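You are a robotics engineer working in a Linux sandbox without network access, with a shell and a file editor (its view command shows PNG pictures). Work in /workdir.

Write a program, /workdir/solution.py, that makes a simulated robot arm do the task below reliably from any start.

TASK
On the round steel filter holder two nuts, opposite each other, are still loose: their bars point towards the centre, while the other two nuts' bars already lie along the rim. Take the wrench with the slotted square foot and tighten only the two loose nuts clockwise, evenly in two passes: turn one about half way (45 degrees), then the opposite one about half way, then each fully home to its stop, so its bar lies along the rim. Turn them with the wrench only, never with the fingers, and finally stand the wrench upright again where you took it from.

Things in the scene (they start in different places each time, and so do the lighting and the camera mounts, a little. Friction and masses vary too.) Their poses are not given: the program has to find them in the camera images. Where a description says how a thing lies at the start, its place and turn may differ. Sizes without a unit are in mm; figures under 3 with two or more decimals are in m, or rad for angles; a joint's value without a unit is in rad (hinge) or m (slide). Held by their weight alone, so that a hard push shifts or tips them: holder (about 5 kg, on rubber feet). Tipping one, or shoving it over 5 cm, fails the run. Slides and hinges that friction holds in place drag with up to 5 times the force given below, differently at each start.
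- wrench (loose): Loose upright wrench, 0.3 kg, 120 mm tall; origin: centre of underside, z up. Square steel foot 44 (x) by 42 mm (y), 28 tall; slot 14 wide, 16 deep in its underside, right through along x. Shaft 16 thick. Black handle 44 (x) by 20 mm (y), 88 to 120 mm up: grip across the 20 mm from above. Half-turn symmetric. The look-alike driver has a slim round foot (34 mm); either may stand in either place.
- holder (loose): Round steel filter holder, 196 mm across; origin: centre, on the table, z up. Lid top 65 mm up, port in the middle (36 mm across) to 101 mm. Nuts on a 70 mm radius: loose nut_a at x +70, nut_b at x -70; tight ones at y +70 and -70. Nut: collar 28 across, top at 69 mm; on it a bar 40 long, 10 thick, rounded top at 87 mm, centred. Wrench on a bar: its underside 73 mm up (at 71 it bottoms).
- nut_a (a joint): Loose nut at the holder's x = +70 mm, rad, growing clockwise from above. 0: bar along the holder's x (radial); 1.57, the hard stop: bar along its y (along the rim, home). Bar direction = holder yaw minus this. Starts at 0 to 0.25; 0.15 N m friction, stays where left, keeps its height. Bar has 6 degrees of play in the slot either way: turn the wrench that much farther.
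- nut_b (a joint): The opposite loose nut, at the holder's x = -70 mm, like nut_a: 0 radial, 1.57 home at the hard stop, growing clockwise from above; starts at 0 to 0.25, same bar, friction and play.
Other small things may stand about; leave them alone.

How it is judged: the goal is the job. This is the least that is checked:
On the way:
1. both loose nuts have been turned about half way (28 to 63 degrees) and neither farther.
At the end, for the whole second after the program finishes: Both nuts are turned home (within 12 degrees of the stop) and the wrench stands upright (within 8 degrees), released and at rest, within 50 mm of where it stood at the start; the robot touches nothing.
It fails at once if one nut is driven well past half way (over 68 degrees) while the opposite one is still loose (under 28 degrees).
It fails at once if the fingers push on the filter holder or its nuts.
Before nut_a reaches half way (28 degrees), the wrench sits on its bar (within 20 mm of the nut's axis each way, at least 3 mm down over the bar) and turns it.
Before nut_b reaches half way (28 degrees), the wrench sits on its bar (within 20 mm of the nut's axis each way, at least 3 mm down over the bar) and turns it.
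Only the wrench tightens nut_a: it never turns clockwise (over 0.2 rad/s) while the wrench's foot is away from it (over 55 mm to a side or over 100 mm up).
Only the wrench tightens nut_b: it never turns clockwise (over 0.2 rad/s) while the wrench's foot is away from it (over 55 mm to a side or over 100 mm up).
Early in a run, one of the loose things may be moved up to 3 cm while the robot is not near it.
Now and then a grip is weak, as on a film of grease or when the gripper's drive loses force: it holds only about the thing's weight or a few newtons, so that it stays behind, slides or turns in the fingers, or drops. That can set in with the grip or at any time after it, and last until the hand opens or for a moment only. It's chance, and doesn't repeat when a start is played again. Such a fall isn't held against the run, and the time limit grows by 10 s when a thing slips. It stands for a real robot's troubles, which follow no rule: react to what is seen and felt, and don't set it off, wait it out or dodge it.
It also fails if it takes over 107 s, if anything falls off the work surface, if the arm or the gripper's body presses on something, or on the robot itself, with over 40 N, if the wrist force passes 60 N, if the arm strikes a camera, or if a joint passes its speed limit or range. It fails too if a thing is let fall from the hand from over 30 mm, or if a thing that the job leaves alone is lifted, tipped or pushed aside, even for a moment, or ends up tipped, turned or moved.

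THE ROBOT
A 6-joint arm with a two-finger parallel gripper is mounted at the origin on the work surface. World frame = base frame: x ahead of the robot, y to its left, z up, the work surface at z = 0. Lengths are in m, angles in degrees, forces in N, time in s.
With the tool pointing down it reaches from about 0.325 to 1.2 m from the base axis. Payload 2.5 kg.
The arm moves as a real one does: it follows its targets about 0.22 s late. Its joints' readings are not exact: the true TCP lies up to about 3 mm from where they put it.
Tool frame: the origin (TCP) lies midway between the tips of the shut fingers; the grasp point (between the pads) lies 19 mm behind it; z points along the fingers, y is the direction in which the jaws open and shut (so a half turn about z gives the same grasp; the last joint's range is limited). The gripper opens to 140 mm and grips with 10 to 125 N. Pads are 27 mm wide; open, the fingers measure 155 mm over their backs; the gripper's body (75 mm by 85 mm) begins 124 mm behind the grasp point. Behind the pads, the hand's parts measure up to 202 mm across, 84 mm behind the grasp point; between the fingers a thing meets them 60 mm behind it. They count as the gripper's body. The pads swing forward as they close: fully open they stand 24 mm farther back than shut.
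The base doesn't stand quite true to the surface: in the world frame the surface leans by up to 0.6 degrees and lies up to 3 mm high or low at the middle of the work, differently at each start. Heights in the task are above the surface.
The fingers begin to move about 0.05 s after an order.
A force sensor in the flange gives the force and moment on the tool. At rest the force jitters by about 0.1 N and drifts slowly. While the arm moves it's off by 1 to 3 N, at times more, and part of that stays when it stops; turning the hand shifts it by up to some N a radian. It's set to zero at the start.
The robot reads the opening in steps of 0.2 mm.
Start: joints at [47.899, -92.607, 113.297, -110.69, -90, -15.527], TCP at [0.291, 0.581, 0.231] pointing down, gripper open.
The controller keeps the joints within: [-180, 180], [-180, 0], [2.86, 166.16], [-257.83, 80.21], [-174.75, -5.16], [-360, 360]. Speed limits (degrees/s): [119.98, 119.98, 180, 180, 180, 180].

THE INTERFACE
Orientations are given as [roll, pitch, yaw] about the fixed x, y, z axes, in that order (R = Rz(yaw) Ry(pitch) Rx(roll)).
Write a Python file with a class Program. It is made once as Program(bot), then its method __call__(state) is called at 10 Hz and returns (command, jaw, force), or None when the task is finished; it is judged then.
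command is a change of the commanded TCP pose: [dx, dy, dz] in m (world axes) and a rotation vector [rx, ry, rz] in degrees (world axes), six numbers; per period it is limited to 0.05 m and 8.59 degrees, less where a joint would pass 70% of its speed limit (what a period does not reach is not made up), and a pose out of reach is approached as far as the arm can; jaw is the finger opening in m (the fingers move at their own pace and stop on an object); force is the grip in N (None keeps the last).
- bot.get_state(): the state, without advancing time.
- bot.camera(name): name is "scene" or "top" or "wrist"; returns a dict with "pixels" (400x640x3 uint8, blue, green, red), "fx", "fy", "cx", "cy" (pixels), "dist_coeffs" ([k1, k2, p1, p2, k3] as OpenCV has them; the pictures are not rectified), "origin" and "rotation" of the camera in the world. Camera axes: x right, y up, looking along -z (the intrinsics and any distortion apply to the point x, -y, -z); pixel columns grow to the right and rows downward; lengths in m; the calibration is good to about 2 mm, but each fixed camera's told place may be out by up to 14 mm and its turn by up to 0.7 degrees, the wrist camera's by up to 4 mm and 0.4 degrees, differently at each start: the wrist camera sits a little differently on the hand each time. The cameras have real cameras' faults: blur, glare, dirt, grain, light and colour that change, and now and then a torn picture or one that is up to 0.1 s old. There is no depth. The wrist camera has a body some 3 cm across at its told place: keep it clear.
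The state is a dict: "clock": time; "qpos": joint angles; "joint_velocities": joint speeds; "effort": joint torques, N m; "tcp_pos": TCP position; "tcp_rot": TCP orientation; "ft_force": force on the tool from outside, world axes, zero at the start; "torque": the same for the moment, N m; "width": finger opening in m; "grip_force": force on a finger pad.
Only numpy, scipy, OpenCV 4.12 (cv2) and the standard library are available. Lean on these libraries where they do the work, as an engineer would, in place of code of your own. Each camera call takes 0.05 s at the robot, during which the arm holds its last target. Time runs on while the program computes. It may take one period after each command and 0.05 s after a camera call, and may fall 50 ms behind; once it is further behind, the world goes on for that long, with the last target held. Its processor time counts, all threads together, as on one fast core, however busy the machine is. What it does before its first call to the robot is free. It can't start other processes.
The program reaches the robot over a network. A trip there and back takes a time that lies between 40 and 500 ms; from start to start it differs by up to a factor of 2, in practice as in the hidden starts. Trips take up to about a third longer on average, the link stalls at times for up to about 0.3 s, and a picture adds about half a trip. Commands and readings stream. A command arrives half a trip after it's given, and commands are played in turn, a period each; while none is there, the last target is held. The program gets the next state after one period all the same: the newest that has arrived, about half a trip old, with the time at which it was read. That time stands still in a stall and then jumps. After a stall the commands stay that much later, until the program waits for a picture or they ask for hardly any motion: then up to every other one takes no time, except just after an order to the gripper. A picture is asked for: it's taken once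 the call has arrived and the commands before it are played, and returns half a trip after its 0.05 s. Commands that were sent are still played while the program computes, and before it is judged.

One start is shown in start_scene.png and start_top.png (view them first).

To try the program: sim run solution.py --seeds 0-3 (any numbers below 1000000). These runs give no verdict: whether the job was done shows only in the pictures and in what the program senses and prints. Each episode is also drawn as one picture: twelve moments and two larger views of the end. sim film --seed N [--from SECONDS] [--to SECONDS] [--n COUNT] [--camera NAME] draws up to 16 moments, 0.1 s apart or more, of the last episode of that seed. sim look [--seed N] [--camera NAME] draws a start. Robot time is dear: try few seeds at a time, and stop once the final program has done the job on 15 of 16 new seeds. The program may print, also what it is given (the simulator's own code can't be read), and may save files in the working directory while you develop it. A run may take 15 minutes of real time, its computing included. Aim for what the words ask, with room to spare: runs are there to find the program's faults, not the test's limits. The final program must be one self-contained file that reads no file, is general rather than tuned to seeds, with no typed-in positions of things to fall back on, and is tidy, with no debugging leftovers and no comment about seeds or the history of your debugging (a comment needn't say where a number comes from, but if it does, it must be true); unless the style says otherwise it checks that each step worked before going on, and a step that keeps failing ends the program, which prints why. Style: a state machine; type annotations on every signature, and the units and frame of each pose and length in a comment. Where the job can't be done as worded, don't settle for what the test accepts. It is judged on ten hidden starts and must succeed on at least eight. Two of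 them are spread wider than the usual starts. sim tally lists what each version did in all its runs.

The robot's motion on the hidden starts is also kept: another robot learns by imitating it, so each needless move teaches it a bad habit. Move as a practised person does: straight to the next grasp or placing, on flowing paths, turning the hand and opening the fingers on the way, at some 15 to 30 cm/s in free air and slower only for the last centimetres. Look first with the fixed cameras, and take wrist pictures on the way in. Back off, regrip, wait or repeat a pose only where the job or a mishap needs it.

View /workdir/start_scene.png

View /workdir/start_top.png

```bash
cd /workdir; ls -la; sim --help; sim run --help; sim look --help; sim film --help; nproc; python3 -V
```

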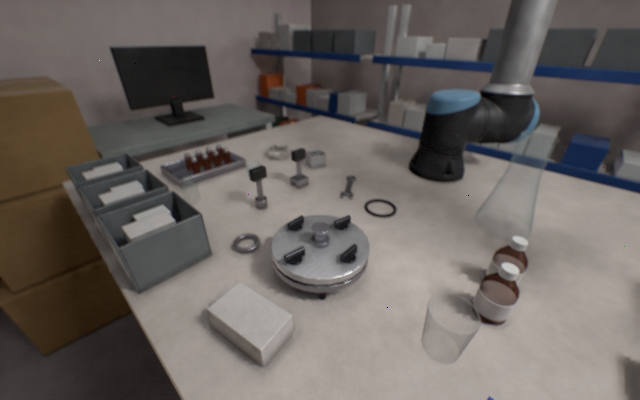

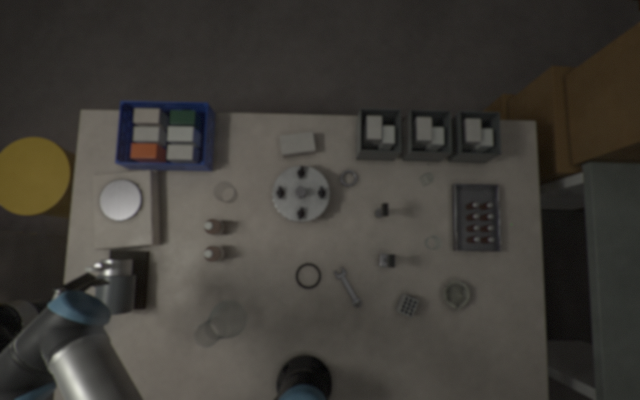

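```text
total 572
drwxr-xr-x  3 agent agent   4096 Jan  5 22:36 .
drwxr-xr-x 23 root  root    4096 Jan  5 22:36 ..
drwxr-xr-x  2 agent agent   4096 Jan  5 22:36 pics
-rw-r--r--  1 agent agent 305956 Jan  1  1970 start_scene.png
-rw-r--r--  1 agent agent 265592 Jan  1  1970 start_top.png
usage: sim [-h] {run,look,film,tally} ...

positional arguments:
  {run,look,film,tally}

options:
  -h, --help            show this help message and exit
usage: sim run [-h] [--seeds SEEDS] [--film] program

positional arguments:
  program

options:
  -h, --help     show this help message and exit
  --seeds SEEDS
  --film
usage: sim look [-h] [--seed SEED] [--camera CAMERA]

options:
  -h, --help       show this help message and exit
  --seed SEED
  --camera CAMERA
usage: sim film [-h] [--seed SEED] [--from START] [--to STOP] [--n N]
                [--camera CAMERA]

options:
  -h, --help       show this help message and exit
  --seed SEED
  --from START
  --to STOP
  --n N
  --camera CAMERA
4
Python 3.13.15
```

```bash
cd /workdir; mkdir -p d; cat > grab.py <<'E'
import numpy as np, pickle, time, os
class Program:
    def __init__(s,bot): s.bot=bot
    def __call__(s,st):
        o={'st':st}
        for n in ('scene','top','wrist','scene','top'):
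            t=s.bot.get_state()['clock']
            o.setdefault(n,[]).append(s.bot.camera(n))
            print(n,t,s.bot.get_state()['clock'])
        for n in ('scene','top','wrist'): print({k:v for k,v in o[n][0].items() if k!='pixels'})
        print(st)
        fn='d/g_%d.pkl'%(abs(o['scene'][0]['origin'][0]*1e9)%1e6)
        print(fn)
        pickle.dump(o,open(fn,'wb'))
        return None
E
time sim run grab.py --seeds 0-1; sim look --seed 2; sim look --seed 3 --camera wrist; ls d pics; sim tally
```

```text
seed 0: ran (2.67 s)
  peaks (forces smoothed over 0.04 s; joint_speed as a share of its limit): {'wrist_N': 0.06, 'joint_speed': 0.0}
  printed:
    scene 0.0 0.1917
    top 0.1917 0.4667
    wrist 0.4667 0.7417
    scene 0.7417 1.025
    top 1.025 1.2917
    {'fx': 273.29629629629625, 'fy': 273.29629629629625, 'cx': 319.5, 'cy': 199.5, 'dist_coeffs': array([-0.0058,  0.0002,  0.    ,  0.    ,  0.    ]), 'origin': array([0.92889766, 0.32126593, 0.46003973]), 'rotation': array([ 53.82187158,  -1.06058656, 134.56211133])}
    {'fx': 337.14285714285717, 'fy': 337.14285714285717, 'cx': 324.3571428571429, 'cy': 218.07142857142858, 'dist_coeffs': array([-0.015,  0.   ,  0.   ,  0.   ,  0.   ]), 'origin': array([ 0.45176485, -0.0668653 ,  1.20961315]), 'rotation': array([  5.44321217,   0.23681594, -90.74667672])}
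    {'fx': 451.28, 'fy': 451.28, 'cx': 325.3, 'cy': 204.95, 'dist_coeffs': array([0.1177, 0.    , 0.    , 0.    , 0.    ]), 'origin': array([0.34282551, 0.63471139, 0.45594848]), 'rotation': array([-1.25560056e+01,  1.98471629e-03, -2.65467905e+01])}
    {'clock': 0.0, 'qpos': array([  47.89802916,  -92.60784658,  113.29904173, -110.68924756,
            -90.00018874,  -15.53037685]), 'joint_velocities': array([ 0.09750076, -0.05347419, -0.20298749, -0.04642542, -0.15896228,
           -0.00775049]), 'effort': array([-1.63198338e-04, -4.02012255e+01, -4.46282070e+01, -4.28228282e+00,
           -1.06038283e-02,  1.20669500e-02]), 'tcp_pos': array([0.29078243, 0.58131762, 0.23119302]), 'tcp_rot': array([-1.79999660e+02,  1.92701648e-03,  6.34284060e+01]), 'ft_force': array([0., 0., 0.]), 'torque': array([-3.28223160e-05, -4.61820472e-04,  2.79360006e-04]), 'grip_force': 0.0, 'width': 0.139946}
    d/g_897657.pkl
seed 1: ran (2.86 s)
  peaks (forces smoothed over 0.04 s; joint_speed as a share of its limit): {'wrist_N': 0.03, 'joint_speed': 0.0}
  printed:
    scene 0.0 0.2167
    top 0.2167 0.5417
    wrist 0.5417 0.85
    scene 0.85 1.1583
    top 1.1583 1.475
    {'fx': 273.29629629629625, 'fy': 273.29629629629625, 'cx': 319.5, 'cy': 199.5, 'dist_coeffs': array([-0.0058,  0.0002,  0.    ,  0.    ,  0.    ]), 'origin': array([0.93843675, 0.30496583, 0.40576788]), 'rotation': array([ 55.67287266,  -0.78621088, 132.06774307])}
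    {'fx': 337.14285714285717, 'fy': 337.14285714285717, 'cx': 324.3571428571429, 'cy': 218.07142857142858, 'dist_coeffs': array([-0.015,  0.   ,  0.   ,  0.   ,  0.   ]), 'origin': array([ 0.43427821, -0.04587018,  1.22255252]), 'rotation': array([  5.56190446,   0.42322559, -91.13910698])}
    {'fx': 451.28, 'fy': 451.28, 'cx': 325.3, 'cy': 204.95, 'dist_coeffs': array([0.1177, 0.    , 0.    , 0.    , 0.    ]), 'origin': array([0.34282867, 0.63470945, 0.45594603]), 'rotation': array([-1.25560111e+01,  1.99625425e-03, -2.65468022e+01])}
    {'clock': 0.0, 'qpos': array([  47.89953871,  -92.60647296,  113.29695423, -110.69073986,
            -89.99975717,  -15.52641143]), 'joint_velocities': array([-0.04213476,  0.0364457 , -0.164616  , -0.0252621 ,  0.19394231,
            0.16147895]), 'effort': array([-4.10482507e-01, -3.94418970e+01, -4.47857654e+01, -4.30138201e+00,
            1.80341306e-02,  2.81949001e-02]), 'tcp_pos': array([0.29078593, 0.58135016, 0.23120496]), 'tcp_rot': array([-1.79999835e+02, -3.14155463e-04,  6.34259501e+01]), 'ft_force': array([0., 0., 0.]), 'torque': array([0.00535276, 0.0035683 , 0.00201698]), 'grip_force': 0.0, 'width': 0.139946}
    d/g_436748.pkl
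2 run
picture: /workdir/pics/look_1.png
picture: /workdir/pics/look_2.png
d:
g_436748.pkl
g_897657.pkl

pics:
look_1.png
look_2.png
version 1, grab.py: 2 runs, on seeds 0-1; peak wrist force 0 N, highest fall 0 mm, largest shift of a thing to be left alone 0 mm
The program as it stands hasn't run.

real	0m5.405s
user	0m0.030s
sys	0m0.000s
```

View /workdir/pics/look_1.png

View /workdir/pics/look_2.png

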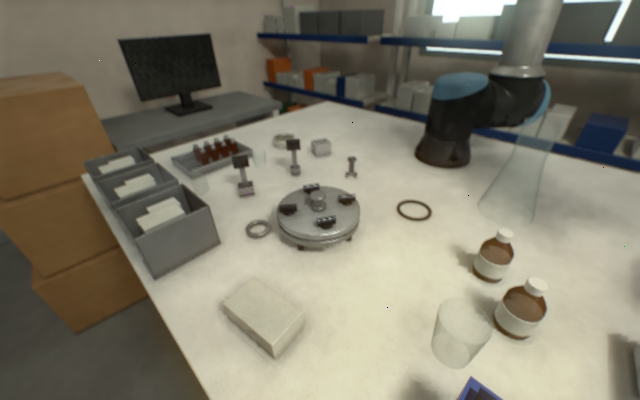

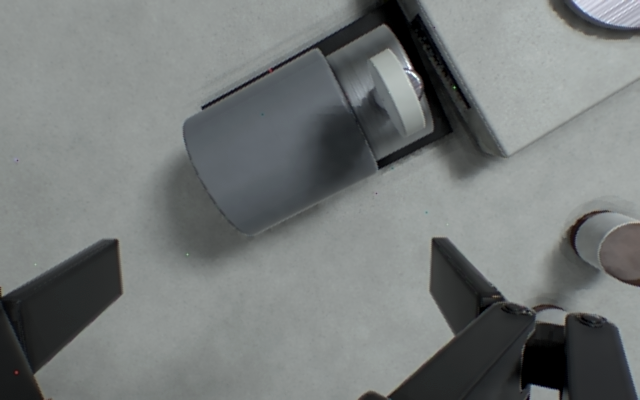

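```bash
cd /workdir; for s in 0 1 2 3 4 5 6 7 8 9 10 11; do sim look --seed $s --camera top; sim look --seed $s --camera scene; done >/dev/null; ls pics; python3 -c "
import cv2,numpy as np
T=[cv2.resize(cv2.imread(f'pics/look_{3+2*i}.png')[90:370,170:510],None,fx=1.4,fy=1.4,interpolation=cv2.INTER_CUBIC) for i in range(12)]
S=[cv2.resize(cv2.imread(f'pics/look_{4+2*i}.png')[100:320,190:430],None,fx=2,fy=2,interpolation=cv2.INTER_CUBIC) for i in range(12)]
for n,A in(('T',T),('S',S)): cv2.imwrite(f'd/{n}.png',np.vstack([np.hstack(A[i*4:i*4+4]) for i in range(3)]))
"
```

View /workdir/d/T.png

View /workdir/d/S.png

```text
look_1.png
look_10.png
look_11.png
look_12.png
look_13.png
look_14.png
look_15.png
look_16.png
look_17.png
look_18.png
look_19.png
look_2.png
look_20.png
look_21.png
look_22.png
look_23.png
look_24.png
look_25.png
look_26.png
look_3.png
look_4.png
look_5.png
look_6.png
look_7.png
look_8.png
look_9.png
```

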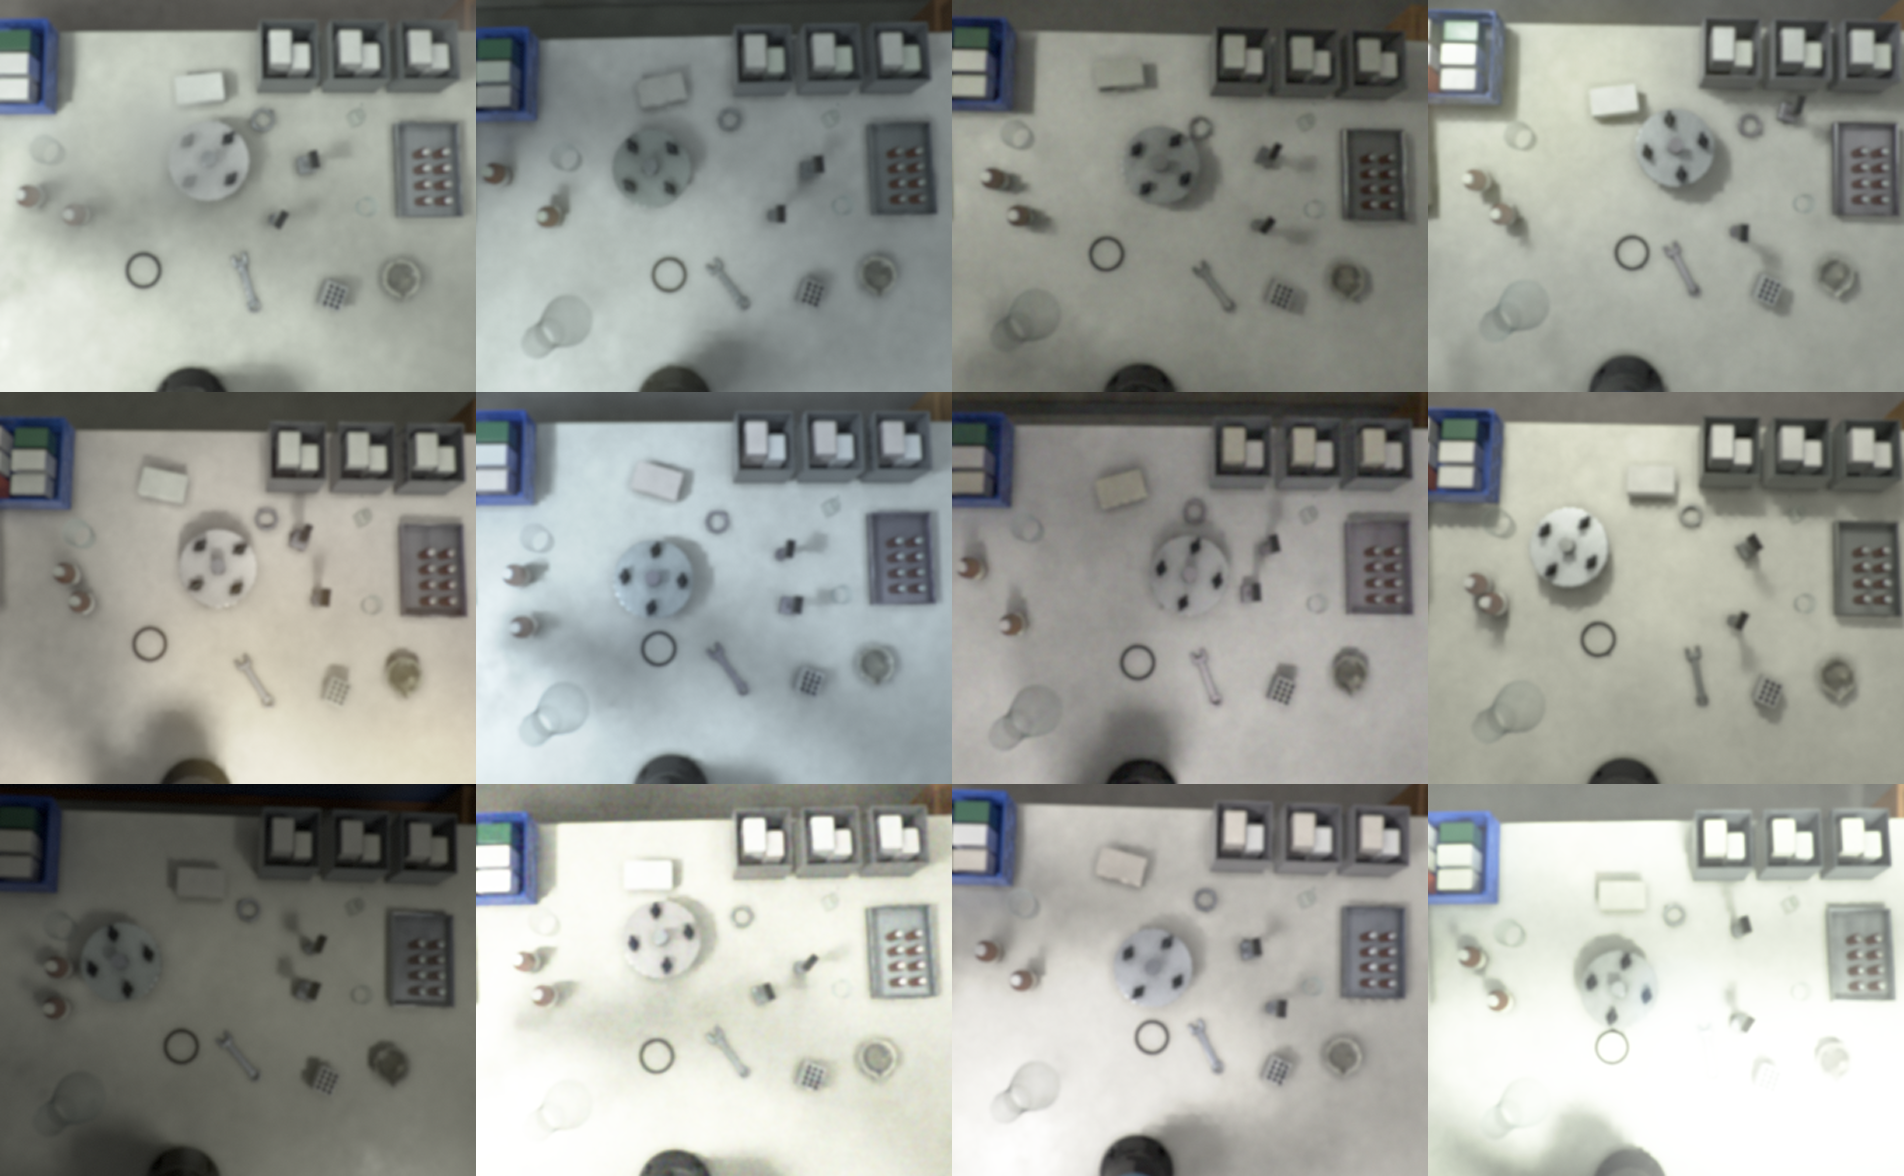

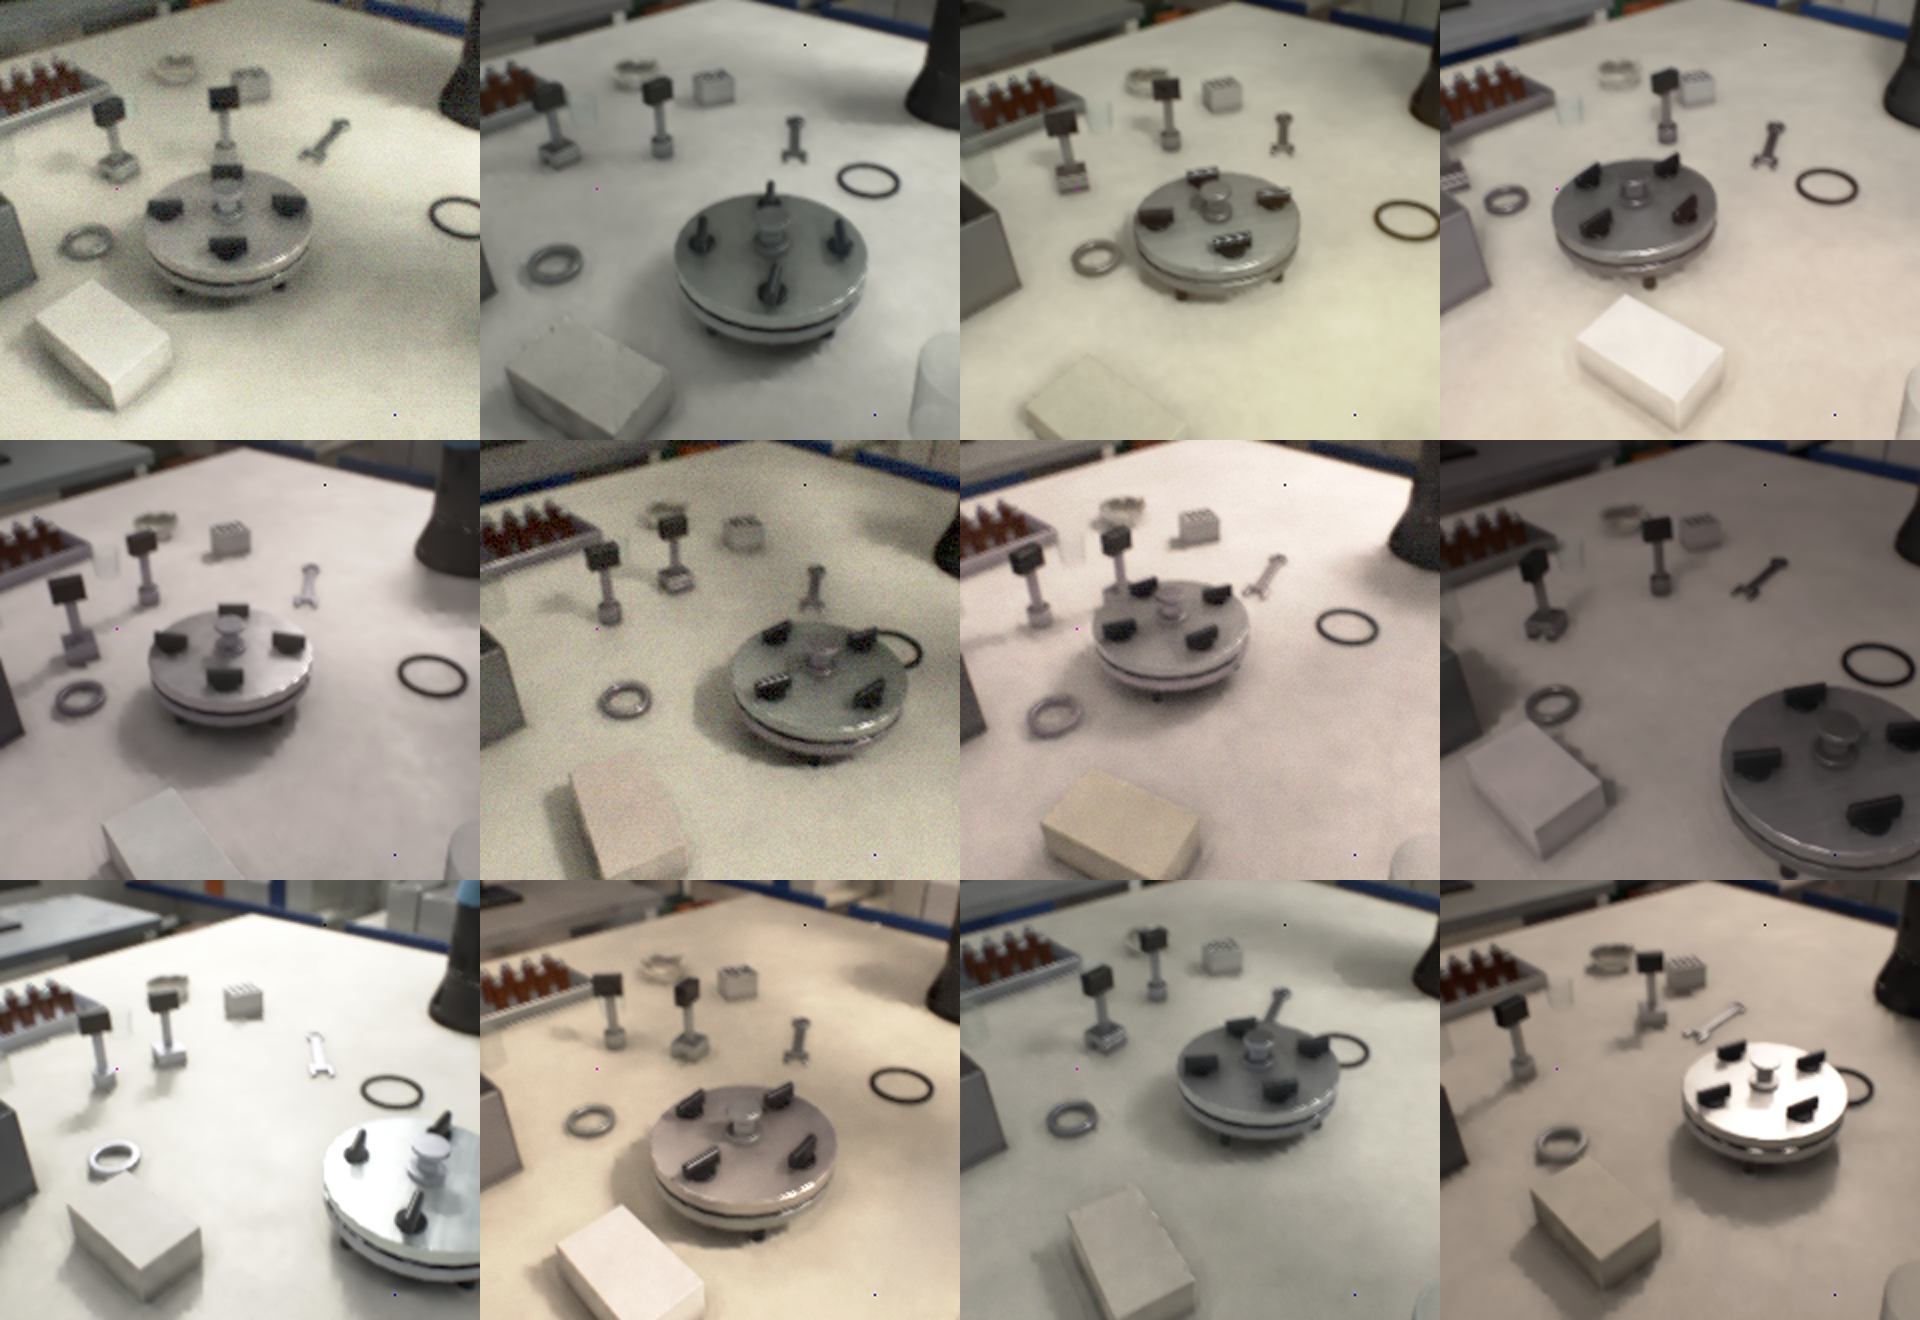

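```bash
cd /workdir; rm d/g_*; cat > grab.py <<'E'
import numpy as np, pickle
class Program:
    def __init__(s,bot): s.bot=bot
    def __call__(s,st):
        o={'st':st}
        for n in ('scene','top','wrist'):
            o[n]=s.bot.camera(n)
        fn='d/g_%d.pkl'%(abs(o['scene']['origin'][0]*1e9)%1e6)
        print(fn,s.bot.get_state()['clock'])
        pickle.dump(o,open(fn,'wb'))
        return None
E
sim run grab.py --seeds 0-29 > d/grab.log; python3 - <<'E'
import re,os
t=open('d/grab.log').read()
for s,f,c in re.findall(r'seed (\d+):.*?(d/g_\d+.pkl) (\S+)',t,re.S): os.rename(f,f'd/s{s}.pkl'); print(s,c,end='; ')
import pickle,cv2,numpy as np
W=[cv2.resize(pickle.load(open(f'd/s{i}.pkl','rb'))['wrist']['pixels'],None,fx=.75,fy=.75) for i in range(16)]
cv2.imwrite('d/W.png',np.vstack([np.hstack(W[i*4:i*4+4]) for i in range(4)]))
S=[cv2.resize(pickle.load(open(f'd/s{i}.pkl','rb'))['scene']['pixels'][100:330,170:470],None,fx=1.3,fy=1.3,interpolation=cv2.INTER_CUBIC) for i in range(10,30)]
cv2.imwrite('d/S.png',np.vstack([np.hstack(S[i*5:i*5+5]) for i in range(4)]))
E
tail -3 d/grab.log
```

View /workdir/d/W.png

View /workdir/d/S.png

```text
0 0.7417; 1 0.85; 2 0.7333; 3 0.8167; 4 0.7; 5 0.8583; 6 0.7833; 7 0.7083; 8 0.7; 9 0.7083; 10 0.9083; 11 0.7667; 12 0.7917; 13 0.625; 14 0.6417; 15 0.825; 16 0.9417; 17 0.5917; 18 0.675; 19 0.9417; 20 0.6667; 21 0.8583; 22 0.7083; 23 0.7833; 24 0.7917; 25 0.7417; 26 0.8167; 27 0.625; 28 0.625; 29 0.7;   printed:
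    d/g_414016.pkl 0.7
30 run
```

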